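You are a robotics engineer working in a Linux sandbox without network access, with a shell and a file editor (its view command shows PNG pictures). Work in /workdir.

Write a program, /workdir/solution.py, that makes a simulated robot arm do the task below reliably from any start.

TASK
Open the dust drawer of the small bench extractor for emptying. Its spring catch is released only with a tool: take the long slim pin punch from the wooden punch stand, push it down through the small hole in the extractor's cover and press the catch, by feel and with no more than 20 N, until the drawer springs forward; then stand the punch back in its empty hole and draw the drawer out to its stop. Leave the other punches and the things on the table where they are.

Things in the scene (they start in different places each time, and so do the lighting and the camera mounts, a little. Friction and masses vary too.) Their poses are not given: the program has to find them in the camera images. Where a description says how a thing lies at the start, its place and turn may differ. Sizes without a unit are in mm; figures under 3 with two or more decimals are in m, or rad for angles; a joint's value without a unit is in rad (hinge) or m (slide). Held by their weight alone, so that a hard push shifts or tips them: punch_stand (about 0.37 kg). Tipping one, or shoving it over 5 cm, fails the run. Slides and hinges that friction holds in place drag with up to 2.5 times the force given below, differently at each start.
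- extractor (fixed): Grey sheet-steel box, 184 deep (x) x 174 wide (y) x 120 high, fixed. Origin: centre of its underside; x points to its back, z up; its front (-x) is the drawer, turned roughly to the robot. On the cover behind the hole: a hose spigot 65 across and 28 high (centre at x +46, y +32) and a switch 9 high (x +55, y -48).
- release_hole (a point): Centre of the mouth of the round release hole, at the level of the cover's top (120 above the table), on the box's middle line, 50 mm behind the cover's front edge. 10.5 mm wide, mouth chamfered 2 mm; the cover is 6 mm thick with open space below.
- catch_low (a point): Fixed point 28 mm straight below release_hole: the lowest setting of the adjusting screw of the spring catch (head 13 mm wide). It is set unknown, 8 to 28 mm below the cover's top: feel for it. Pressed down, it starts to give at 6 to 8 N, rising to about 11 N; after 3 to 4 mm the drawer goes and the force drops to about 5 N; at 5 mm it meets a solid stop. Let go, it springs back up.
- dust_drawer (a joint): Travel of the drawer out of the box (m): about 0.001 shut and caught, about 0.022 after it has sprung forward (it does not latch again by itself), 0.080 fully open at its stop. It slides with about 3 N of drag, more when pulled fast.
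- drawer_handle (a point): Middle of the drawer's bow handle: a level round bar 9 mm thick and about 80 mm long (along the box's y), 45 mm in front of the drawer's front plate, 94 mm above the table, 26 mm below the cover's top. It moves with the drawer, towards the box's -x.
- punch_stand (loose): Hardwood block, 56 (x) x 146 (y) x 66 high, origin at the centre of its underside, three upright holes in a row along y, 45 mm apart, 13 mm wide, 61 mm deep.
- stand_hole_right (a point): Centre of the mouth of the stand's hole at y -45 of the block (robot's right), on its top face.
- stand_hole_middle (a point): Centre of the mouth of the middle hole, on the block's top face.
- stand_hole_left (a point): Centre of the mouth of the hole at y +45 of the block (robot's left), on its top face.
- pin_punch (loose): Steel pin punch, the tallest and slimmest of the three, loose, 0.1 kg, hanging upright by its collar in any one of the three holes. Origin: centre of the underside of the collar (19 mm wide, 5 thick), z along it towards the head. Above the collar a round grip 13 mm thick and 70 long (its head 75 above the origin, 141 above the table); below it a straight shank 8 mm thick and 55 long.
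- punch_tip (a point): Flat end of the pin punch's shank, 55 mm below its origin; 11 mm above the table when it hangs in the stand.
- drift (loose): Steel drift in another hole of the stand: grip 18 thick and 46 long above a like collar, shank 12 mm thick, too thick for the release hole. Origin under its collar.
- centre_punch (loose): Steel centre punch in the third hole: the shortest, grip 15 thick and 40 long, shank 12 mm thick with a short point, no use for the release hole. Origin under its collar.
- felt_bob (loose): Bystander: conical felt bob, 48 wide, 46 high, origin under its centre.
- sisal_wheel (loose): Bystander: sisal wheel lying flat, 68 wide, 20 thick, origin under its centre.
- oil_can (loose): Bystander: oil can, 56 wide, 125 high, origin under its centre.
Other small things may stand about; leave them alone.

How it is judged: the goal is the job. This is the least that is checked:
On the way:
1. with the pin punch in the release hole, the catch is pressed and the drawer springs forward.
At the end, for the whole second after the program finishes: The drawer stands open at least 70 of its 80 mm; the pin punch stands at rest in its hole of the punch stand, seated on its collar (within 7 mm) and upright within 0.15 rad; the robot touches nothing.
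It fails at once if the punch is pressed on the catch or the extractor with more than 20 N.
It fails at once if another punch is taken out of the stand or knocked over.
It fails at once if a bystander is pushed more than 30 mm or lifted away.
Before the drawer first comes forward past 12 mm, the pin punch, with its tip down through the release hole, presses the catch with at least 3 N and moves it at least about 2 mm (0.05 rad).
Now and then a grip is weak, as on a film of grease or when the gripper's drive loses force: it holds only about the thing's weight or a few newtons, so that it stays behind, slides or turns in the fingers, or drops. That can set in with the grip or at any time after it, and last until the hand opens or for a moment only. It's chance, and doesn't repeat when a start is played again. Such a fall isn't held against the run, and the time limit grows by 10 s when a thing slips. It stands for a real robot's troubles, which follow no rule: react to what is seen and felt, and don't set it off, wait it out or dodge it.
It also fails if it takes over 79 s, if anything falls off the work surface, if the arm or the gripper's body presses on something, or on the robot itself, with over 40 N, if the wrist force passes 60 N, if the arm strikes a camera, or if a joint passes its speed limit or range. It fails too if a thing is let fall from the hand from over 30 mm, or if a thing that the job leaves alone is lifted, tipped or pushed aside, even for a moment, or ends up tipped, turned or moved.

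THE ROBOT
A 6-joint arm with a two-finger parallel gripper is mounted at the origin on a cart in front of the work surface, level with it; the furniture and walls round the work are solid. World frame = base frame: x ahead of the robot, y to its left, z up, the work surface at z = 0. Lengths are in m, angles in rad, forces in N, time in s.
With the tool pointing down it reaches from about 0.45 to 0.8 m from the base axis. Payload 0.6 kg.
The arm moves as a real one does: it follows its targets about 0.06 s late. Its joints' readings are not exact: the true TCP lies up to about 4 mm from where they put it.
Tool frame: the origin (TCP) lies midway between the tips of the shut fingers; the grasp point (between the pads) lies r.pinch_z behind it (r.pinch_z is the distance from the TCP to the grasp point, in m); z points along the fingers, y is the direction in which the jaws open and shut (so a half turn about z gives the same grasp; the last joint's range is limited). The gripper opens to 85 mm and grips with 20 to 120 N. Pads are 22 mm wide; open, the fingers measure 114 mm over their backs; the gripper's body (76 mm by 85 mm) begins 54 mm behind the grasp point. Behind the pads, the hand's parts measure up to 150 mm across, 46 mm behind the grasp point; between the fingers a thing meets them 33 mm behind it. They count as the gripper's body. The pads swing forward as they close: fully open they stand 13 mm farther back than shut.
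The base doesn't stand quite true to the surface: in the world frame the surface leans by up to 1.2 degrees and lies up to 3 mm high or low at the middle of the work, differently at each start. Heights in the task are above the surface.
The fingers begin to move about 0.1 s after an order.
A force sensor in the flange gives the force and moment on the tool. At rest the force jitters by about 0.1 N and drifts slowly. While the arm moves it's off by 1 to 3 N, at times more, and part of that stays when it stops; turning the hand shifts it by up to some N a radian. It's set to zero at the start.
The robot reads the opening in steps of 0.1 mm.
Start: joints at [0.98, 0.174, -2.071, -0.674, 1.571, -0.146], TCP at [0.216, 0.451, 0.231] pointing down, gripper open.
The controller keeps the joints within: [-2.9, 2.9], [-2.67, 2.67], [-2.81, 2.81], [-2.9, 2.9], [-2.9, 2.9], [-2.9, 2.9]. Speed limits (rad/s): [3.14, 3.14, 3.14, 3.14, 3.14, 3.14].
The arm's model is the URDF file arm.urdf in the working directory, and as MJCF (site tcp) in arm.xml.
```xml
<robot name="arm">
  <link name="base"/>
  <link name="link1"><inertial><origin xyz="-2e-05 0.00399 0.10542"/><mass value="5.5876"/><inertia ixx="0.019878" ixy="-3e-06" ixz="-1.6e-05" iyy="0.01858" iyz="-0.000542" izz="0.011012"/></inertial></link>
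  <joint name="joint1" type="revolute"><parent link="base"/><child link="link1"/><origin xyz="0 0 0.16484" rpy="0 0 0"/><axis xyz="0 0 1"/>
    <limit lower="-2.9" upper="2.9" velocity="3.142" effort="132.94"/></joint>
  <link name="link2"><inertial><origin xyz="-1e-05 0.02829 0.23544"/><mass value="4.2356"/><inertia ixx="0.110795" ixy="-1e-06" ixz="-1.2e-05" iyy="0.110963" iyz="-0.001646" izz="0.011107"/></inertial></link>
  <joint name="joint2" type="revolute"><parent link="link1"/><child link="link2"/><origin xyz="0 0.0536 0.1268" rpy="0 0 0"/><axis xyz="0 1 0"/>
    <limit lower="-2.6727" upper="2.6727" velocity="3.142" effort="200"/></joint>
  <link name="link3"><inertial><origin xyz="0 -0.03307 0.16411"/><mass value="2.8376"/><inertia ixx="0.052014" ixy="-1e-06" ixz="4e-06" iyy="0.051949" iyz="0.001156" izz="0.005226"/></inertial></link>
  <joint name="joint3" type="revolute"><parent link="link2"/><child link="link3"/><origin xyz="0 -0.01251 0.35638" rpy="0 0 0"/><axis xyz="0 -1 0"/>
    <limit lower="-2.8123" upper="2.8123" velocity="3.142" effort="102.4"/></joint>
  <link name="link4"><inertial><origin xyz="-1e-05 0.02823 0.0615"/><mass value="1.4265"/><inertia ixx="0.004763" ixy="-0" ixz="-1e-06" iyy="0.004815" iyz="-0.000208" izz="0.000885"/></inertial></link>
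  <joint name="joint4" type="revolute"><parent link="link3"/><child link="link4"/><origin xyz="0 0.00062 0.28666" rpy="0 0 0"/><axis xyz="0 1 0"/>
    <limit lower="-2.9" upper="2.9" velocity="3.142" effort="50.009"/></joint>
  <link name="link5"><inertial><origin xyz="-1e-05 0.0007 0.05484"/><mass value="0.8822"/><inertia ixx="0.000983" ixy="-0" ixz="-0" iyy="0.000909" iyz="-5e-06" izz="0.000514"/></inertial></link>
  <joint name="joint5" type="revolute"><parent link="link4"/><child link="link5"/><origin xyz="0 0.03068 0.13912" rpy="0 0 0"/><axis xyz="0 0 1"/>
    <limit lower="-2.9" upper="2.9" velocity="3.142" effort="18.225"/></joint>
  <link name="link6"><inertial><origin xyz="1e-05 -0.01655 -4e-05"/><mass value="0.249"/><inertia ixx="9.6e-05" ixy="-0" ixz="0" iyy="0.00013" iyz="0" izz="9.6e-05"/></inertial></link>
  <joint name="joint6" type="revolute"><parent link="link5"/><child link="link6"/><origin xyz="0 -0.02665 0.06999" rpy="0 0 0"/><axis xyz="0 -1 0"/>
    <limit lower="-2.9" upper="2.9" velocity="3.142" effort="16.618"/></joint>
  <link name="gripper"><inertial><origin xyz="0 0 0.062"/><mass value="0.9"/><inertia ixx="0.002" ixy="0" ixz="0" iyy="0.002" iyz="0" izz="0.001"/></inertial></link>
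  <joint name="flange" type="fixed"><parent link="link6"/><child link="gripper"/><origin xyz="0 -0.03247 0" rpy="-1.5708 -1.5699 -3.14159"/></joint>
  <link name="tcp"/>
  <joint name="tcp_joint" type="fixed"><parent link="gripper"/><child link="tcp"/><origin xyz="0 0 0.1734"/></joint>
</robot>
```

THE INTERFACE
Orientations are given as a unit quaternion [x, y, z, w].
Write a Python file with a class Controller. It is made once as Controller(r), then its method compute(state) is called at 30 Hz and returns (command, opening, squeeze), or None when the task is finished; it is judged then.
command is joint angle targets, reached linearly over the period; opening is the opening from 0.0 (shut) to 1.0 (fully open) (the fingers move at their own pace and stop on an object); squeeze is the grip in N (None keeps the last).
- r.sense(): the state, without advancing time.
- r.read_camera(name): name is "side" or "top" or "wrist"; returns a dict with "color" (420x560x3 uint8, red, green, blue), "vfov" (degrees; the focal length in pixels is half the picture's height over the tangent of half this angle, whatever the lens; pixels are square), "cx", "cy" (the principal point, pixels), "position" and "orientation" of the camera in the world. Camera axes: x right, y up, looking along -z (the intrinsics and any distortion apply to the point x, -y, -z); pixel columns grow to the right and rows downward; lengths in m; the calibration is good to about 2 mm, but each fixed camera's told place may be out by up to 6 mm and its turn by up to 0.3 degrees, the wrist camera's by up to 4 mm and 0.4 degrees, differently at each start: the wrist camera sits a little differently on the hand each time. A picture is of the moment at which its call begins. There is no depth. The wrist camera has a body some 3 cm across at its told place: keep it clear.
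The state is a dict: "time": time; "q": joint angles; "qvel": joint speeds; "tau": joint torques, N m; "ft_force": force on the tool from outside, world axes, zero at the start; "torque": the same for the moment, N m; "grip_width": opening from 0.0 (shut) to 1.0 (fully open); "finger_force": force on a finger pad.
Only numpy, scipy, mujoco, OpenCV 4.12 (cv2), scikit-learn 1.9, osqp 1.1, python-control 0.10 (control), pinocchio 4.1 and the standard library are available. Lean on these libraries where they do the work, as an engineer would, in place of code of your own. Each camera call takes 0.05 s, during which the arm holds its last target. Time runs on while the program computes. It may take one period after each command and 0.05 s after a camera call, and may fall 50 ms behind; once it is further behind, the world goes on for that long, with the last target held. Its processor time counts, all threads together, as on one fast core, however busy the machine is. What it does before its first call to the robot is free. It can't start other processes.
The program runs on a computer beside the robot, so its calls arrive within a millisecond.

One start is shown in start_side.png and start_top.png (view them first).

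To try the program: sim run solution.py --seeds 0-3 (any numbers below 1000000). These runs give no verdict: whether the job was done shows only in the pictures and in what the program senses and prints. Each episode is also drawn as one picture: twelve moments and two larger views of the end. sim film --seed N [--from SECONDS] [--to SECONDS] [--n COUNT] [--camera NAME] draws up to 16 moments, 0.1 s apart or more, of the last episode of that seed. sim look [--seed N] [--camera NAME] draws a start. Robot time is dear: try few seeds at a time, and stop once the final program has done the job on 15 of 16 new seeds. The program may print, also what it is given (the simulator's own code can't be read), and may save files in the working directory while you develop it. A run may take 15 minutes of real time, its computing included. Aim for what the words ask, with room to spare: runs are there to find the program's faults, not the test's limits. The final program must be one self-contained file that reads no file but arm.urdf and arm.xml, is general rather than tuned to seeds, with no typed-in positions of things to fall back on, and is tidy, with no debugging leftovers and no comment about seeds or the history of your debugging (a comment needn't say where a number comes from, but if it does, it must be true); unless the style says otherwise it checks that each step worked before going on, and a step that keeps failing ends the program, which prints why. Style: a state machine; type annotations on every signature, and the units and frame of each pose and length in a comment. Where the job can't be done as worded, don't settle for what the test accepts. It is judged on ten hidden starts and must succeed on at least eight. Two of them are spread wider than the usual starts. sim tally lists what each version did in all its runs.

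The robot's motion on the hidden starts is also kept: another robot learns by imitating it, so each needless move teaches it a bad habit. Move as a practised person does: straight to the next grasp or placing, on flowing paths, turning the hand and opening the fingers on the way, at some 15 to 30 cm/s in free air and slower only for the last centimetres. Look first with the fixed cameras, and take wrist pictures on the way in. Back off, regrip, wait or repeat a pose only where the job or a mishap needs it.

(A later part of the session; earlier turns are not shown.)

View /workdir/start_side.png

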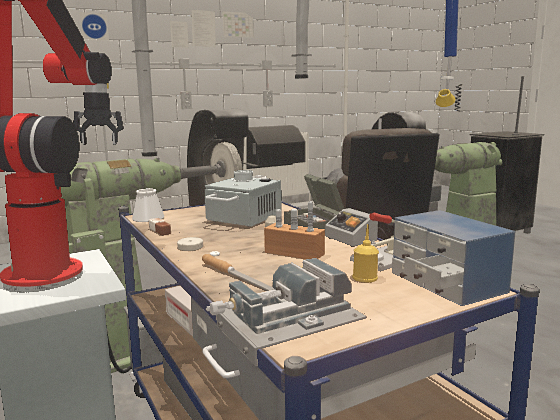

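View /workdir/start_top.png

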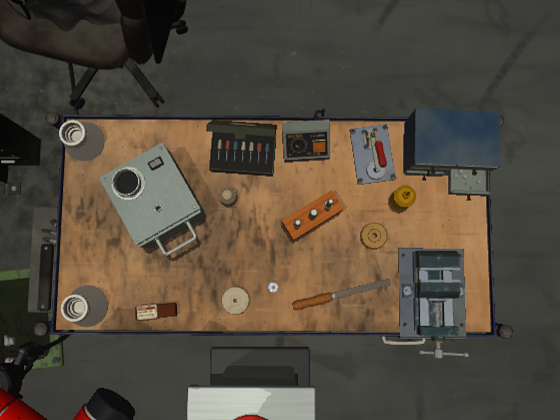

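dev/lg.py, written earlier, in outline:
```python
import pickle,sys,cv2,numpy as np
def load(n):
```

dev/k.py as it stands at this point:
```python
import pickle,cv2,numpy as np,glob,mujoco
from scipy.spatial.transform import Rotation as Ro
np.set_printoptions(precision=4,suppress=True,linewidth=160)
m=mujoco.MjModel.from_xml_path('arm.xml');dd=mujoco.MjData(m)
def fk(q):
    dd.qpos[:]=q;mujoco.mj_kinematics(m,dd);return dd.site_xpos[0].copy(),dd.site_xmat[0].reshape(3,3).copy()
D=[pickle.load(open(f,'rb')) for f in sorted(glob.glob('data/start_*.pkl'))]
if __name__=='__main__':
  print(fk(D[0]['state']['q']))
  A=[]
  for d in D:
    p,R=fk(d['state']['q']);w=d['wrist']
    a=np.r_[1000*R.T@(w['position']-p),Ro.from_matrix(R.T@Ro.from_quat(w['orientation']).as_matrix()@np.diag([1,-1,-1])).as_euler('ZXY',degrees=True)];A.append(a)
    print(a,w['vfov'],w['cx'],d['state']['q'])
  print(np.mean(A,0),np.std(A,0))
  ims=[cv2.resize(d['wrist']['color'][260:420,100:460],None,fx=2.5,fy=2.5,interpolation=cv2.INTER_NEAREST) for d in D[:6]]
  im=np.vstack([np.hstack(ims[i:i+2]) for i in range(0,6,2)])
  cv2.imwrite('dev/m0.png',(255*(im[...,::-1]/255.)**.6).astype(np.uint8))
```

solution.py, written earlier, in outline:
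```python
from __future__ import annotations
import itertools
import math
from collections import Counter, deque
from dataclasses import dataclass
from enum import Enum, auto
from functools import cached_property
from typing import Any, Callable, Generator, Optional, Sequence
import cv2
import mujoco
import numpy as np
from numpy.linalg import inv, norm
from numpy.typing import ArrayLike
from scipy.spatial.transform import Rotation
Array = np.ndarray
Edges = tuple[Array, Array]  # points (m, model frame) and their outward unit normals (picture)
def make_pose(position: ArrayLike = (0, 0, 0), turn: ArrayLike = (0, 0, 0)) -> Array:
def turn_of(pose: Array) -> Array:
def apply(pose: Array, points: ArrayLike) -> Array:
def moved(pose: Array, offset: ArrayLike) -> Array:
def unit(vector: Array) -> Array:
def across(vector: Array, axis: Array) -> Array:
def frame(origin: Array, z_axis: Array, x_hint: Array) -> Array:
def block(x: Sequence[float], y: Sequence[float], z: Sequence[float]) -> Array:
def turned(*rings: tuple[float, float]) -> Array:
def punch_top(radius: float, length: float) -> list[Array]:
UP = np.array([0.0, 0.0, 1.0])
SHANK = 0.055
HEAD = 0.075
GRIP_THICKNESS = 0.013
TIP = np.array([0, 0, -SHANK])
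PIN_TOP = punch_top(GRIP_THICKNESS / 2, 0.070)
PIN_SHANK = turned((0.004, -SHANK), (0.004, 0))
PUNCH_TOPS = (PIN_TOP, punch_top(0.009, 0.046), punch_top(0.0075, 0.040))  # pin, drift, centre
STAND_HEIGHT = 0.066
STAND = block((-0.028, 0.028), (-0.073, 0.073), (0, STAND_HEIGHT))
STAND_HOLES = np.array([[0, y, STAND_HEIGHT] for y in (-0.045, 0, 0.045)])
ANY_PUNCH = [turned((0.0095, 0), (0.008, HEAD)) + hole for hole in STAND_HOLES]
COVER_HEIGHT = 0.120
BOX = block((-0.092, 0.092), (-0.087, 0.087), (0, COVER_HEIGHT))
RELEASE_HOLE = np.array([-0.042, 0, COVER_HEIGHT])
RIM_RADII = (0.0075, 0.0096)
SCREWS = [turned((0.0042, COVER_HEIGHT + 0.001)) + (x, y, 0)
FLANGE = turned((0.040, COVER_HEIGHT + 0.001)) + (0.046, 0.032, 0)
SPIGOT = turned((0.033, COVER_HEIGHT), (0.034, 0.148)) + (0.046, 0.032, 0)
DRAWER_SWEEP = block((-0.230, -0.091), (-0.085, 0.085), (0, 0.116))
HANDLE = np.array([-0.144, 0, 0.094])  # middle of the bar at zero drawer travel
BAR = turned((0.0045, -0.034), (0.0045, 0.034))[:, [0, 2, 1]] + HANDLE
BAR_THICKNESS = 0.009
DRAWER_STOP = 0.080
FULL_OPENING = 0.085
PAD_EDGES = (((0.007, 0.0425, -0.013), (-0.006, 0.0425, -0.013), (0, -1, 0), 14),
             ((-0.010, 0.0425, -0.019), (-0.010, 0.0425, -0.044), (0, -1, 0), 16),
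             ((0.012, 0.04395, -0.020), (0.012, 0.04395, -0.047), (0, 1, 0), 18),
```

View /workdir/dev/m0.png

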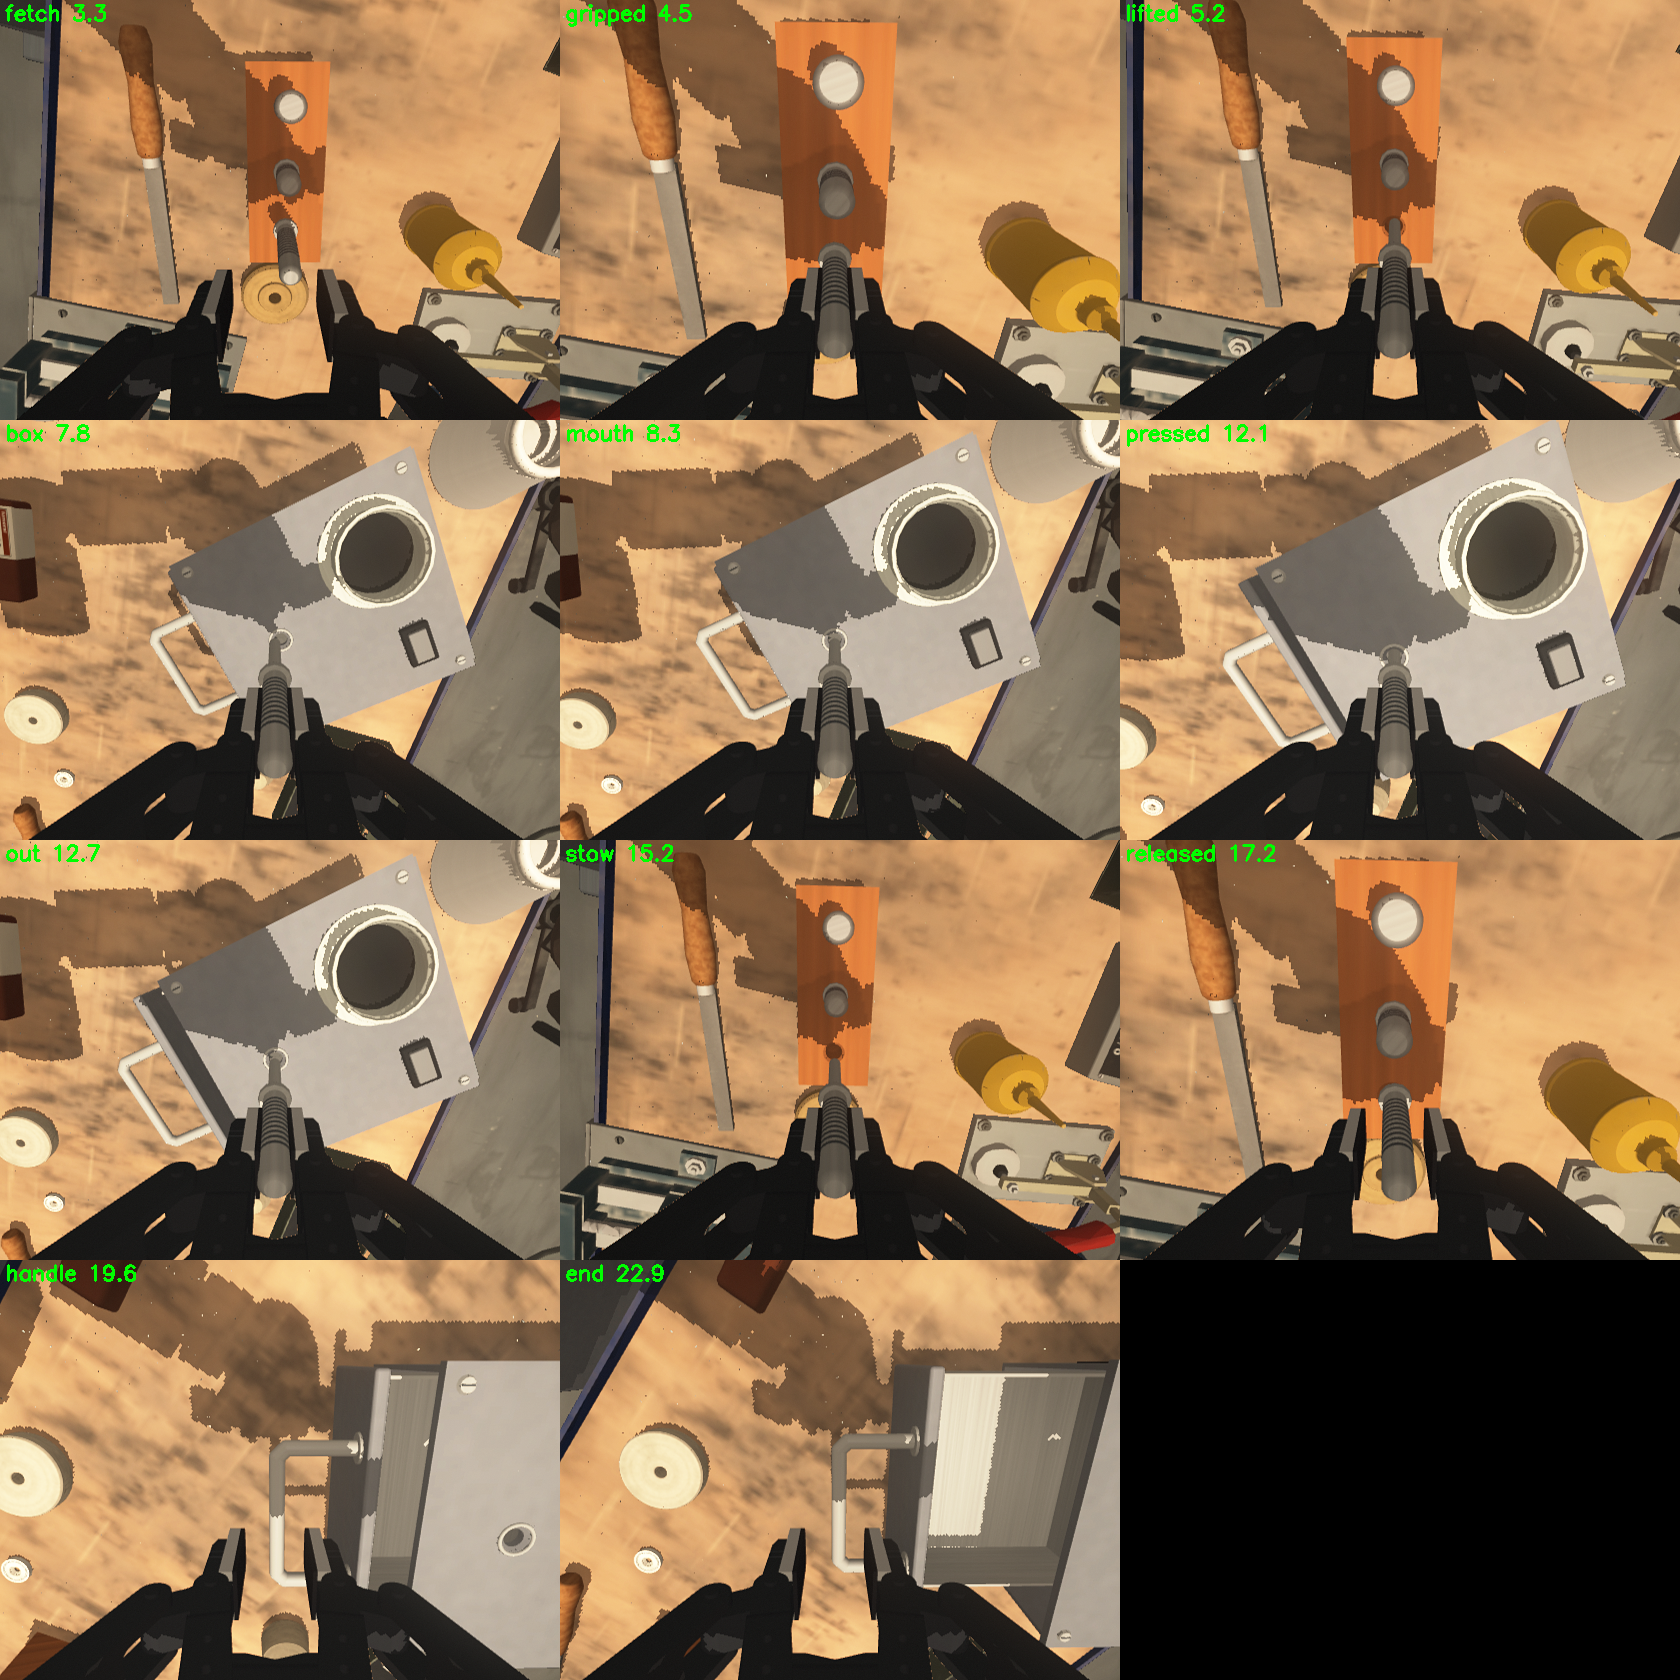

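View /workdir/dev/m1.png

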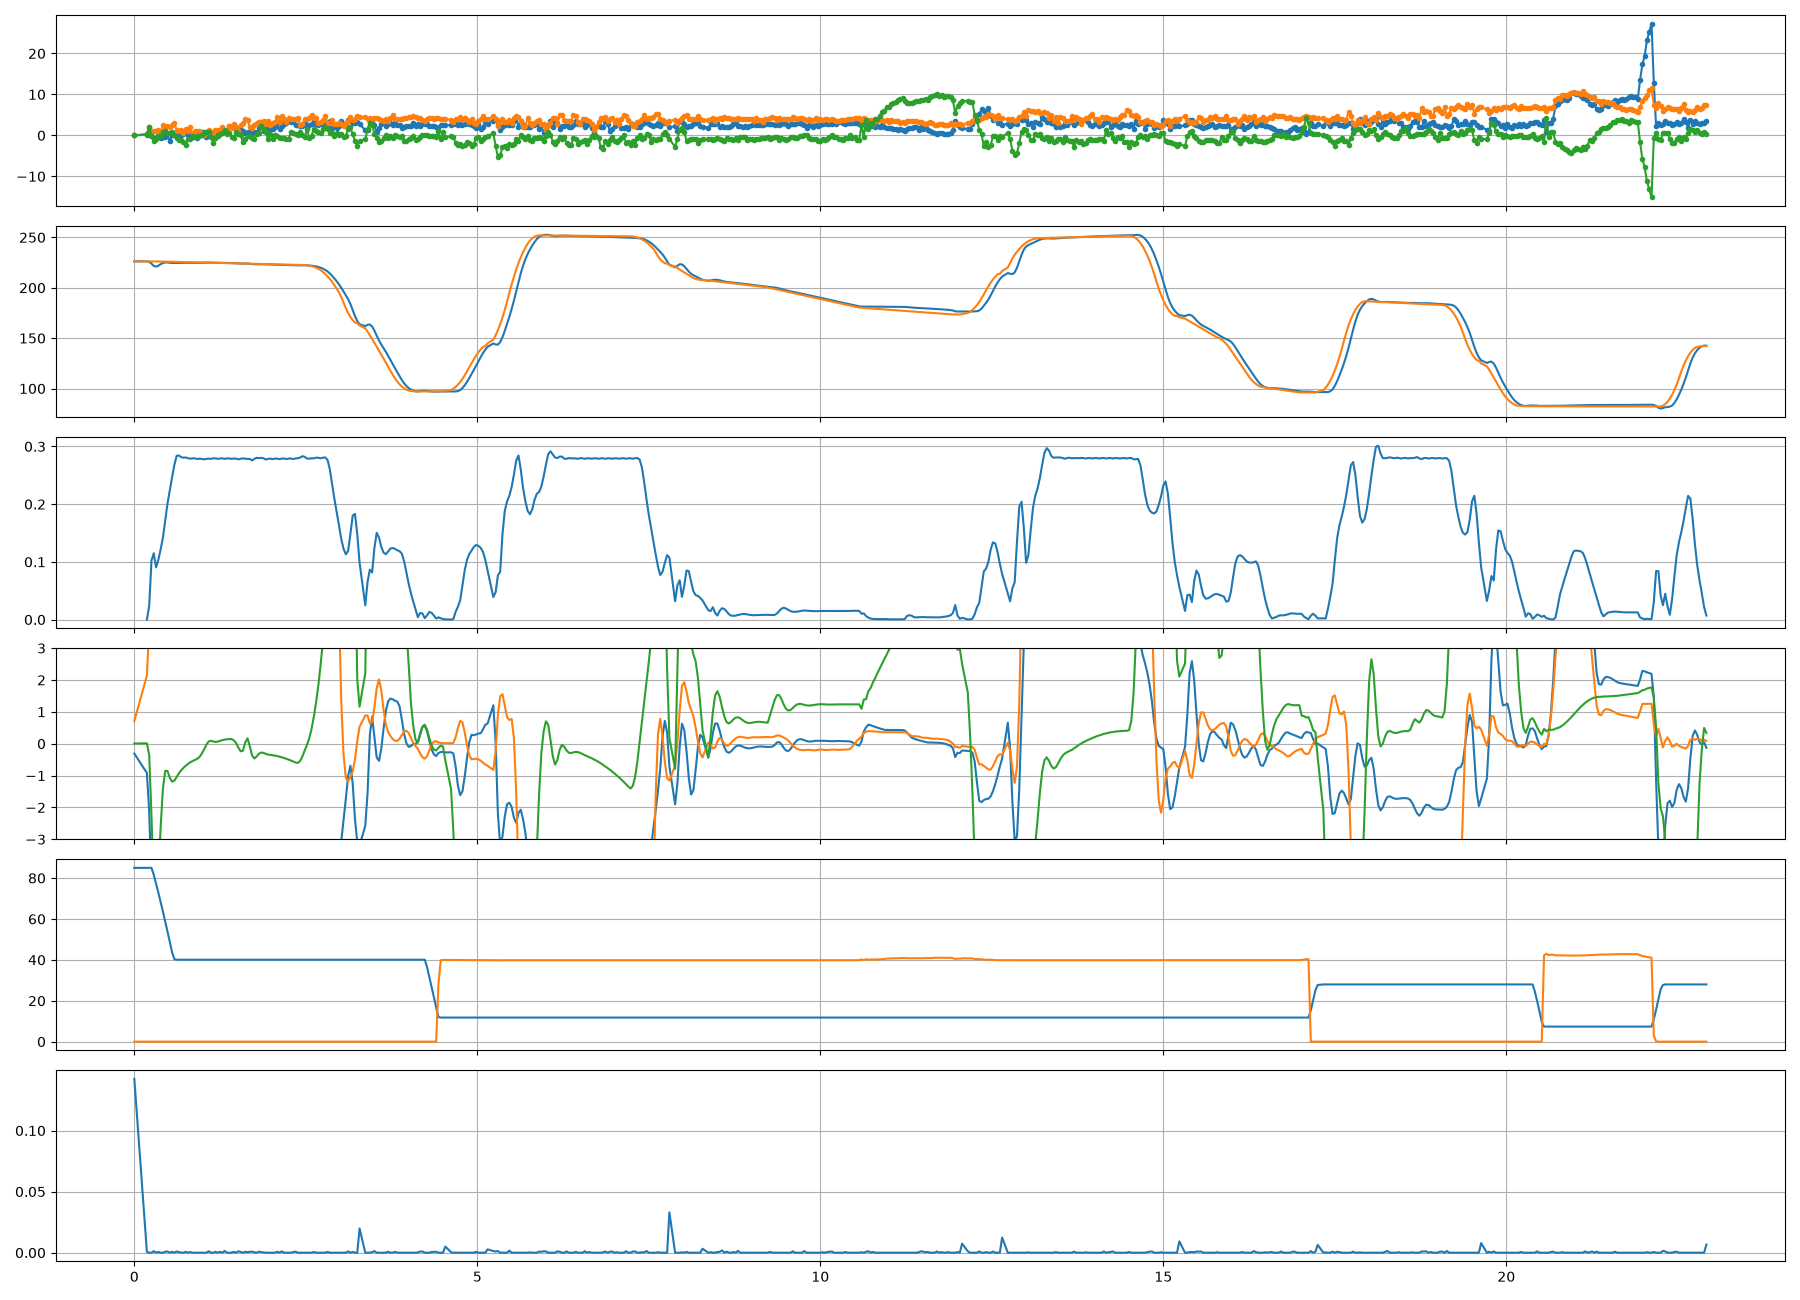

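```bash
cd /workdir; cat > dev/an.py <<'E'
from lg import *
from solution import *
arm=Arm()
def vw(p):
    v=View.of(p);h=arm.forward(p['st']['q']);v.pose=h@p['mem']['mount'];v.hidden=[apply(h,s) for s in hand_solids(p['st']['grip_width']*.085)];return v,h
if __name__=='__main__':
 for n in sys.argv[1:]:
  S,P=load(n)
  for p in P[3:]:
    v,h=vw(p)
    if p['tag'] in('fetch','gripped','lifted','stow','released'):
        s=locate_stand(v,p['mem']['stand']);print(p['tag'],s is not None and (apply(s,STAND_HOLES[1])*1000,turn_of(s)),p['st']['qvel'])
    if p['tag'] in('box','mouth','pressed','out'):
        s=locate_box(v,p['mem']['box']);print(p['tag'],s is not None and (apply(s,RELEASE_HOLE)*1000,turn_of(s)),p['st']['qvel'])
E
python dev/an.py 0 1; python dev/lg.py 1 3 13
```

View /workdir/dev/m1.png

```text
fetch (array([ 493.3565, -174.1444,   66.0426]), array([-0.0022,  0.0013,  0.2337])) [ 0.0147  0.1956 -0.0562 -0.2374  0.0012 -0.0015]
gripped (array([ 493.0122, -173.5853,   65.6292]), array([-0.001 ,  0.0025,  0.2335])) [ 0.0024 -0.001  -0.0052 -0.0063  0.0044  0.0004]
lifted (array([ 493.3081, -173.8636,   65.705 ]), array([-0.0009,  0.0014,  0.2335])) [ 0.0009 -0.1884  0.0545  0.2241  0.0005  0.0029]
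box (array([620.7712, 252.8562, 117.8823]), array([ 0.0091, -0.0012,  0.6774])) [ 0.0043  0.0792 -0.1244 -0.1022  0.0008 -0.0027]
mouth (array([620.6723, 252.9025, 117.0645]), array([ 0.0126, -0.0035,  0.6769])) [ 0.0037  0.0328 -0.0351 -0.0403  0.0004 -0.0001]
pressed (array([620.3626, 252.9499, 116.8263]), array([0.0099, 0.0015, 0.6767])) [ 0.0029  0.0027  0.0031 -0.0008  0.0001  0.0011]
out (array([620.7212, 252.8927, 117.2833]), array([ 0.0138, -0.0015,  0.6774])) [-0.0052 -0.0816  0.1227  0.1944  0.0001  0.0026]
stow (array([ 492.2083, -173.4694,   65.8035]), array([-0.0019,  0.0023,  0.2135])) [ 0.0115  0.1226 -0.0234 -0.1561 -0.0013  0.0098]
released (array([ 492.1777, -173.1203,   65.798 ]), array([-0.0019,  0.0024,  0.2193])) [ 0.0006  0.0015 -0.0015  0.0014 -0.0019  0.0022]
fetch (array([ 639.8257, -129.6515,   65.7647]), array([0.0031, 0.0004, 0.227 ])) [ 0.0036  0.1819 -0.1283 -0.2286  0.0048 -0.0004]
gripped (array([ 639.514 , -129.4005,   66.2139]), array([0.0042, 0.0003, 0.2265])) [-0.0017  0.0014 -0.0032 -0.0056 -0.0007  0.0007]
lifted (array([ 639.6926, -129.54  ,   66.0945]), array([0.0052, 0.0002, 0.227 ])) [ 0.0052 -0.1391  0.0371  0.1689 -0.0002 -0.0022]
box (array([619.4248, 208.8954, 125.0052]), array([ 0.0034, -0.0075,  0.3478])) [ 0.0091  0.0816 -0.1365 -0.0992  0.0027  0.0062]
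mouth (array([619.3424, 208.8223, 124.8133]), array([ 0.0041, -0.0069,  0.3479])) [-0.0052  0.0175  0.0206 -0.0522  0.002  -0.0007]
pressed (array([619.2366, 208.8352, 124.9011]), array([ 0.0005, -0.0047,  0.3479])) [ 0.0026  0.0054  0.0015 -0.0111 -0.001   0.0021]
out (array([619.4447, 208.8234, 124.8997]), array([ 0.004 , -0.0054,  0.3481])) [ 0.002  -0.1029  0.1604  0.2295 -0.0021  0.0011]
stow (array([ 637.3593, -129.225 ,   66.0319]), array([0.0036, 0.0002, 0.2257])) [ 0.0206  0.1061 -0.0026 -0.1356  0.0017  0.0109]
released (array([ 637.7093, -128.891 ,   66.2087]), array([0.0059, 0.0001, 0.2268])) [ 0.0006 -0.0029 -0.0028 -0.0024 -0.0015 -0.0007]
```

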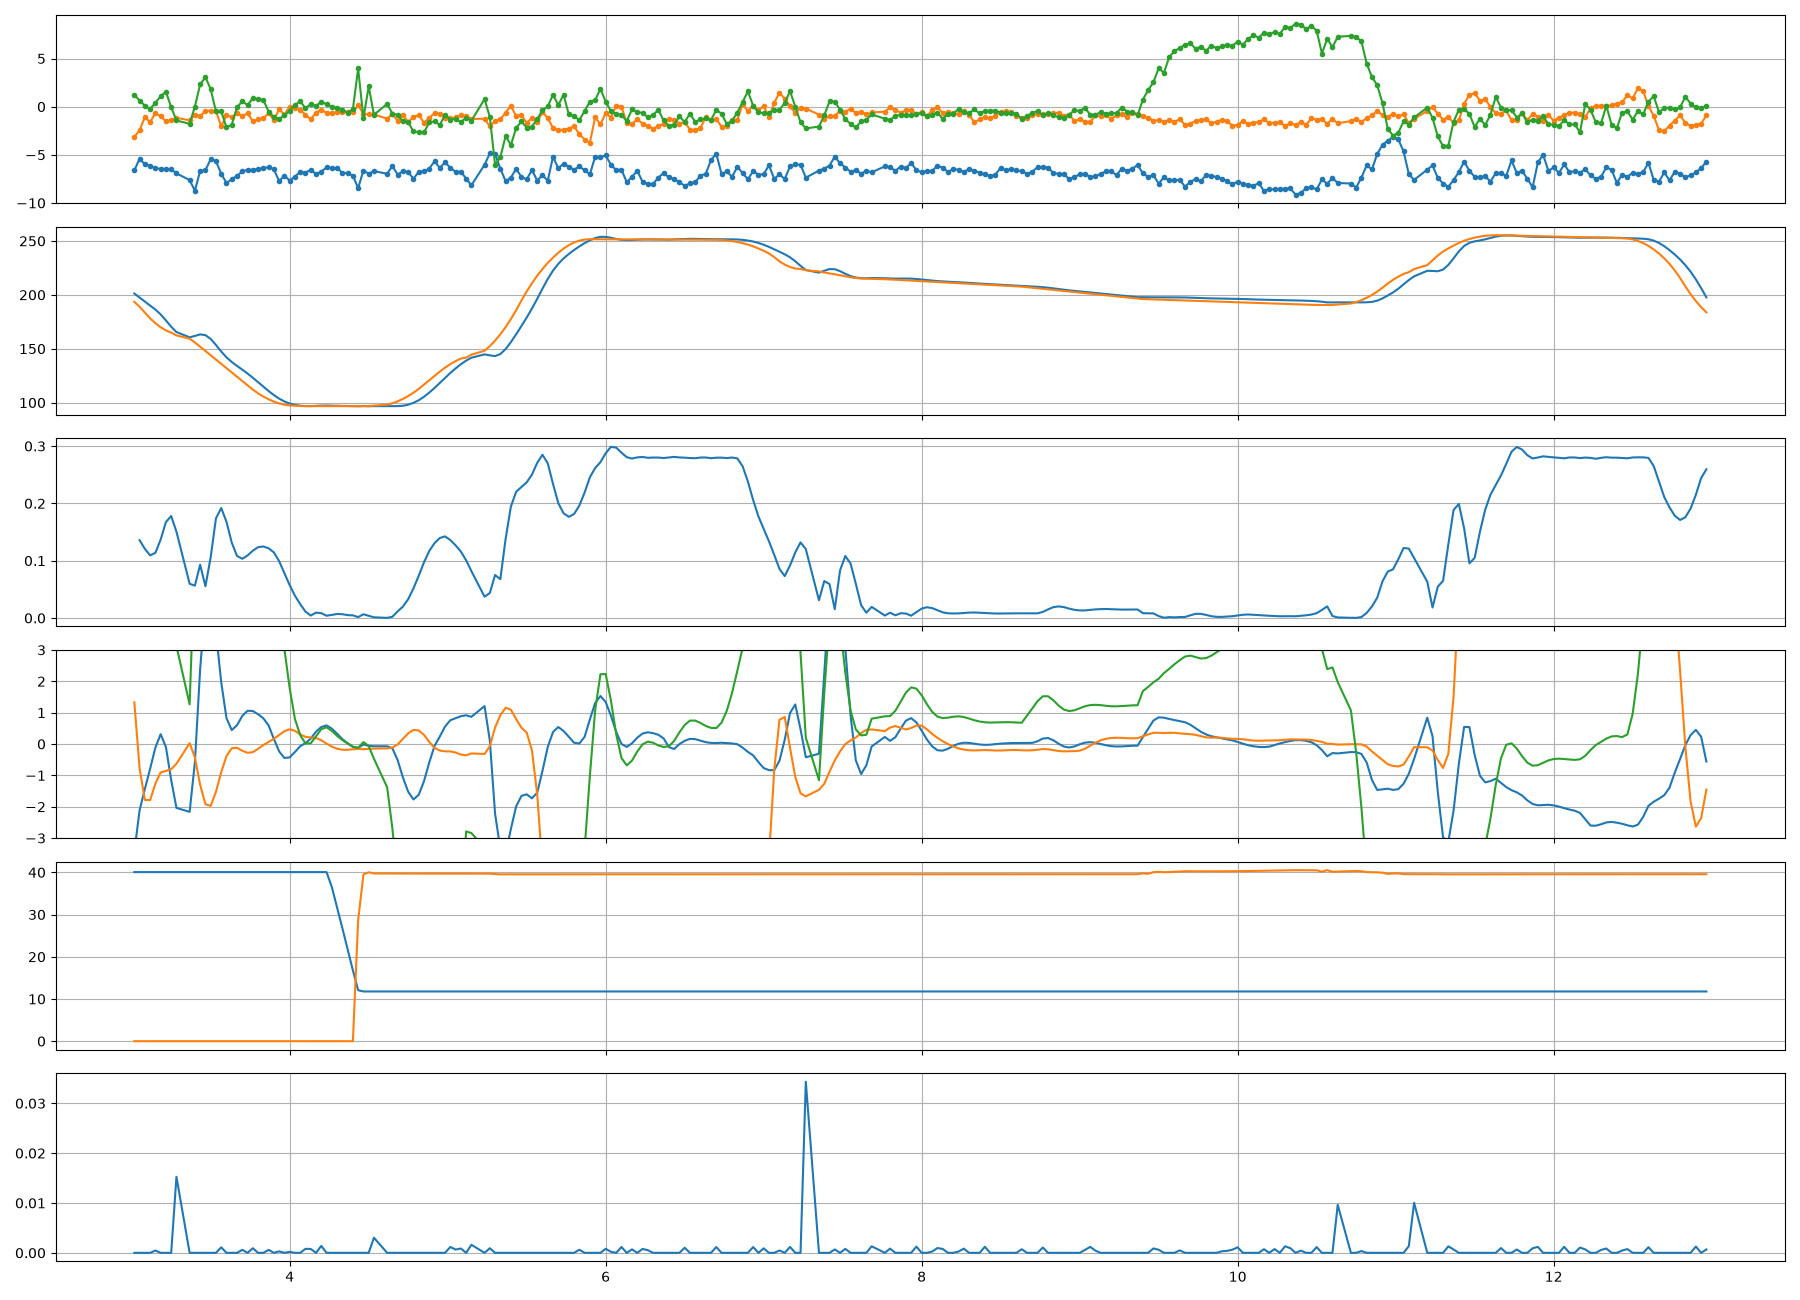

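```bash
cd /workdir; cat > dev/idn.py <<'E'
import sys; sys.path.insert(0,'dev')
from k import *
for f in sorted(glob.glob('data/sv_*'))[:4]:
  L=pickle.load(open(f,'rb'));S=L['st']
  t=np.array([s['time'] for s,q in S]);Q=np.array([s['q'] for s,q in S]);V=np.array([s['qvel'] for s,q in S]);C=np.array([q for s,q in S]);TAU=np.array([s['tau'] for s,q in S])
  # command reaches C[i] at t[i+1]
  tk=np.sort(np.r_[t[1:],t[1:]-1/30-1e-6]);ck=np.array([np.interp(tk,np.c_[t[1:]-1/30,t[1:]].ravel()+1e-9*np.arange(2*len(t)-2),np.c_[np.r_[Q[0,j],C[:-2,j]],C[:-1,j]].ravel()) for j in range(6)]).T
  A=np.gradient(V,t,axis=0);MA=[];G=[]
  for q,v,a in zip(Q,V,A):
    dd.qpos[:]=q;dd.qvel[:]=0;mujoco.mj_forward(m,dd);r=np.zeros(6);mujoco.mj_mulM(m,dd,r,a);MA.append(r);G.append(dd.qfrc_bias.copy())
  MA=np.array(MA);G=np.array(G);ok=(t>3.2)&(abs(t-6.45)>.25)
  print(f)
  for j in range(6):
    best=None
    for dl in np.arange(0.0,.09,.005):
      e=np.interp(t-dl,tk,ck[:,j])-Q[:,j];X=np.c_[MA[:,j],np.tanh(V[:,j]/.005),V[:,j],A[:,j]*0,np.ones(len(t))][ok]
      w=np.linalg.lstsq(X,e[ok],rcond=None)[0];r=np.std(e[ok]-X@w)
      if abs(dl-.06)<1e-6: print(j,'  1/Kp,fric,visc',w*1000,'res',round(r*1000,2),'raw',round(e[ok].std()*1000,2))
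E
python dev/idn.py
```

```text
data/sv_00.pkl
0   1/Kp,fric,visc [  0.5337   0.5764 -12.7828   0.      -0.1751] res 0.29 raw 1.38
1   1/Kp,fric,visc [  0.2841  -0.2271 -10.9593   0.      -0.1288] res 1.03 raw 2.94
2   1/Kp,fric,visc [ 0.2948  0.7928 -8.8399  0.     -0.2341] res 0.97 raw 2.89
3   1/Kp,fric,visc [-1.2371  0.5241 -9.1425  0.     -0.1923] res 0.53 raw 2.84
4   1/Kp,fric,visc [  2.3763   0.2534 -45.7151   0.       0.0497] res 0.12 raw 0.13
5   1/Kp,fric,visc [-1.7459  0.2295 -9.9394  0.     -0.1244] res 0.22 raw 2.0
data/sv_01.pkl
0   1/Kp,fric,visc [  0.4298   0.7275 -13.1507   0.      -0.0712] res 0.31 raw 2.09
1   1/Kp,fric,visc [ 0.3324  0.3032 -9.1627  0.      0.0834] res 0.75 raw 1.64
2   1/Kp,fric,visc [ 0.406   0.1463 -6.7878  0.      0.1048] res 0.71 raw 2.05
3   1/Kp,fric,visc [-0.8667  0.5308 -9.0847  0.     -0.0267] res 0.62 raw 2.42
4   1/Kp,fric,visc [ 3.7896 -0.1033 23.8867  0.     -0.0369] res 0.08 raw 0.13
5   1/Kp,fric,visc [ -1.3526   0.1143 -10.2271   0.      -0.0113] res 0.14 raw 1.85
data/sv_02.pkl
0   1/Kp,fric,visc [  0.4836   0.2139 -10.6272   0.      -0.1496] res 0.19 raw 1.68
1   1/Kp,fric,visc [  0.2774  -0.1985 -11.1152   0.      -0.2366] res 1.27 raw 3.48
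2   1/Kp,fric,visc [ 0.2287  0.9911 -8.7825  0.     -0.2258] res 1.04 raw 3.0
3   1/Kp,fric,visc [-1.1709  0.8857 -9.5372  0.     -0.0972] res 0.53 raw 3.01
4   1/Kp,fric,visc [ 2.7943  0.0847 -7.572   0.      0.0307] res 0.14 raw 0.15
5   1/Kp,fric,visc [-2.3808  0.2356 -9.6833  0.     -0.1312] res 0.23 raw 4.64
data/sv_03.pkl
0   1/Kp,fric,visc [  0.3986   0.4814 -10.7303   0.      -0.1845] res 0.29 raw 1.95
1   1/Kp,fric,visc [ 0.2724 -0.256  -9.9942  0.     -0.0422] res 0.97 raw 2.74
2   1/Kp,fric,visc [ 0.2526  0.9038 -7.696   0.     -0.2055] res 0.9 raw 2.34
3   1/Kp,fric,visc [-1.2319  0.8423 -9.492   0.     -0.1074] res 0.53 raw 2.84
4   1/Kp,fric,visc [  1.2356   0.1231 -11.6983   0.      -0.0198] res 0.14 raw 0.14
5   1/Kp,fric,visc [-2.3617  0.2723 -9.7393  0.     -0.1161] res 0.22 raw 4.39
```

```bash
cd /workdir; python - <<'E'
s=open('dev/idn.py').read()
s=s[:s.index("  for j in range(6):\n    best")]+'''  ok=t>.5
  for j in range(6):
    out=[]
    for dl in np.arange(0.0,.09,.004):
     for tf in (.001,.01,.02,.03):
      tt=np.arange(0,t[-1],.002);c=np.interp(tt-dl,tk,ck[:,j]);from scipy.signal import lfilter
      al=1-np.exp(-.002/tf);c=lfilter([al],[1,al-1],c-c[0])+c[0];cv=np.gradient(c,tt)
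      X=np.c_[np.interp(t,tt,c)-Q[:,j],np.interp(t,tt,cv),-V[:,j],G[:,j],np.ones(len(t))][ok]
      y=(TAU[:,j]-G[:,j])[ok];w=np.linalg.lstsq(X,y,rcond=None)[0];out.append((np.std(y-X@w),dl,tf,w))
    r,dl,tf,w=min(out,key=lambda o:o[0]);print(j,round(r,2),round(y.std(),2),dl,tf,w.round(2),end=' | ')
    k=(t>3.3)&(abs(V[:,j])>.01);X=np.c_[MA[:,j],np.sign(V[:,j]),V[:,j],np.ones(len(t))][k];print(np.linalg.lstsq(X,(TAU-G)[k,j],rcond=None)[0].round(2))
'''
open('dev/idn2.py','w').write(s.replace('[:4]','[:3]'))
E
python dev/idn2.py
```

```text
data/sv_00.pkl
0 1.84 3.26 0.068 0.01 [ 25.54 -60.28 -61.93   0.    -0.76] | [ 0.76  1.23  0.14 -0.38]
1 2.45 4.42 0.028 0.01 [931.74  74.18  73.14  -0.03  -0.78] | [0.85 2.66 0.06 0.27]
2 0.98 2.25 0.0 0.03 [970.48   4.63  24.55   0.17  -2.61] | [0.88 1.2  0.22 0.15]
3 0.27 0.63 0.048 0.03 [916.75  18.58  -4.83 153.94 753.85] | [ 0.79  0.64 -0.12  0.01]
4 0.12 0.2 0.04 0.001 [    209.51 -175589.82      -0.54     -27.71      -0.08] | [-0.13  0.04  0.   -0.07]
5 0.14 0.31 0.088 0.01 [   125.09      1.99     -4.07 196967.11     -0.03] | [ 0.94  0.19 -0.01  0.  ]
data/sv_01.pkl
0 2.25 4.19 0.004 0.03 [1578.68    1.68   27.42    0.      0.34] | [ 0.72  1.33 -1.12  0.27]
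1 2.36 4.78 0.028 0.01 [1605.17   53.04   64.86   -0.13   -4.44] | [ 0.88  2.81  0.03 -0.07]
2 1.05 2.52 0.004 0.03 [1131.17   -0.59   19.89   -0.35    5.24] | [ 0.88  1.23  0.14 -0.14]
3 0.32 0.63 0.052000000000000005 0.02 [642.93   0.14 -13.19  50.43 246.96] | [ 0.8   0.61 -0.09  0.  ]
4 0.09 0.22 0.032 0.01 [   1620.31 -124036.48      -0.6     1190.24       0.09] | [ 0.76 -0.09  5.85  0.02]
5 0.17 0.39 0.012 0.03 [    395.86      -0.25       3.35 -129151.99       0.04] | [ 0.98  0.09 -0.    0.09]
data/sv_02.pkl
0 1.57 3.29 0.07200000000000001 0.001 [397.95 -50.49 -60.16   0.    -0.23] | [0.75 1.19 0.07 0.09]
1 2.5 4.75 0.07200000000000001 0.001 [ 82.18 -85.91 -93.62   0.09   2.38] | [0.83 2.52 0.3  0.21]
2 1.13 2.33 0.07200000000000001 0.001 [468.34 -32.93 -44.34   0.08  -1.18] | [0.81 1.07 0.41 0.1 ]
3 0.26 0.63 0.016 0.03 [692.01   0.86   5.17  55.78 273.08] | [ 0.8   0.63 -0.11  0.  ]
4 0.1 0.2 0.048 0.001 [    438.93 -171063.53      -0.56     165.93      -0.01] | [-0.02  0.06 -1.84 -0.05]
5 0.15 0.3 0.056 0.01 [    31.05     -6.7      -7.31 271069.33     -0.05] | [ 0.92  0.19 -0.01 -0.  ]
```

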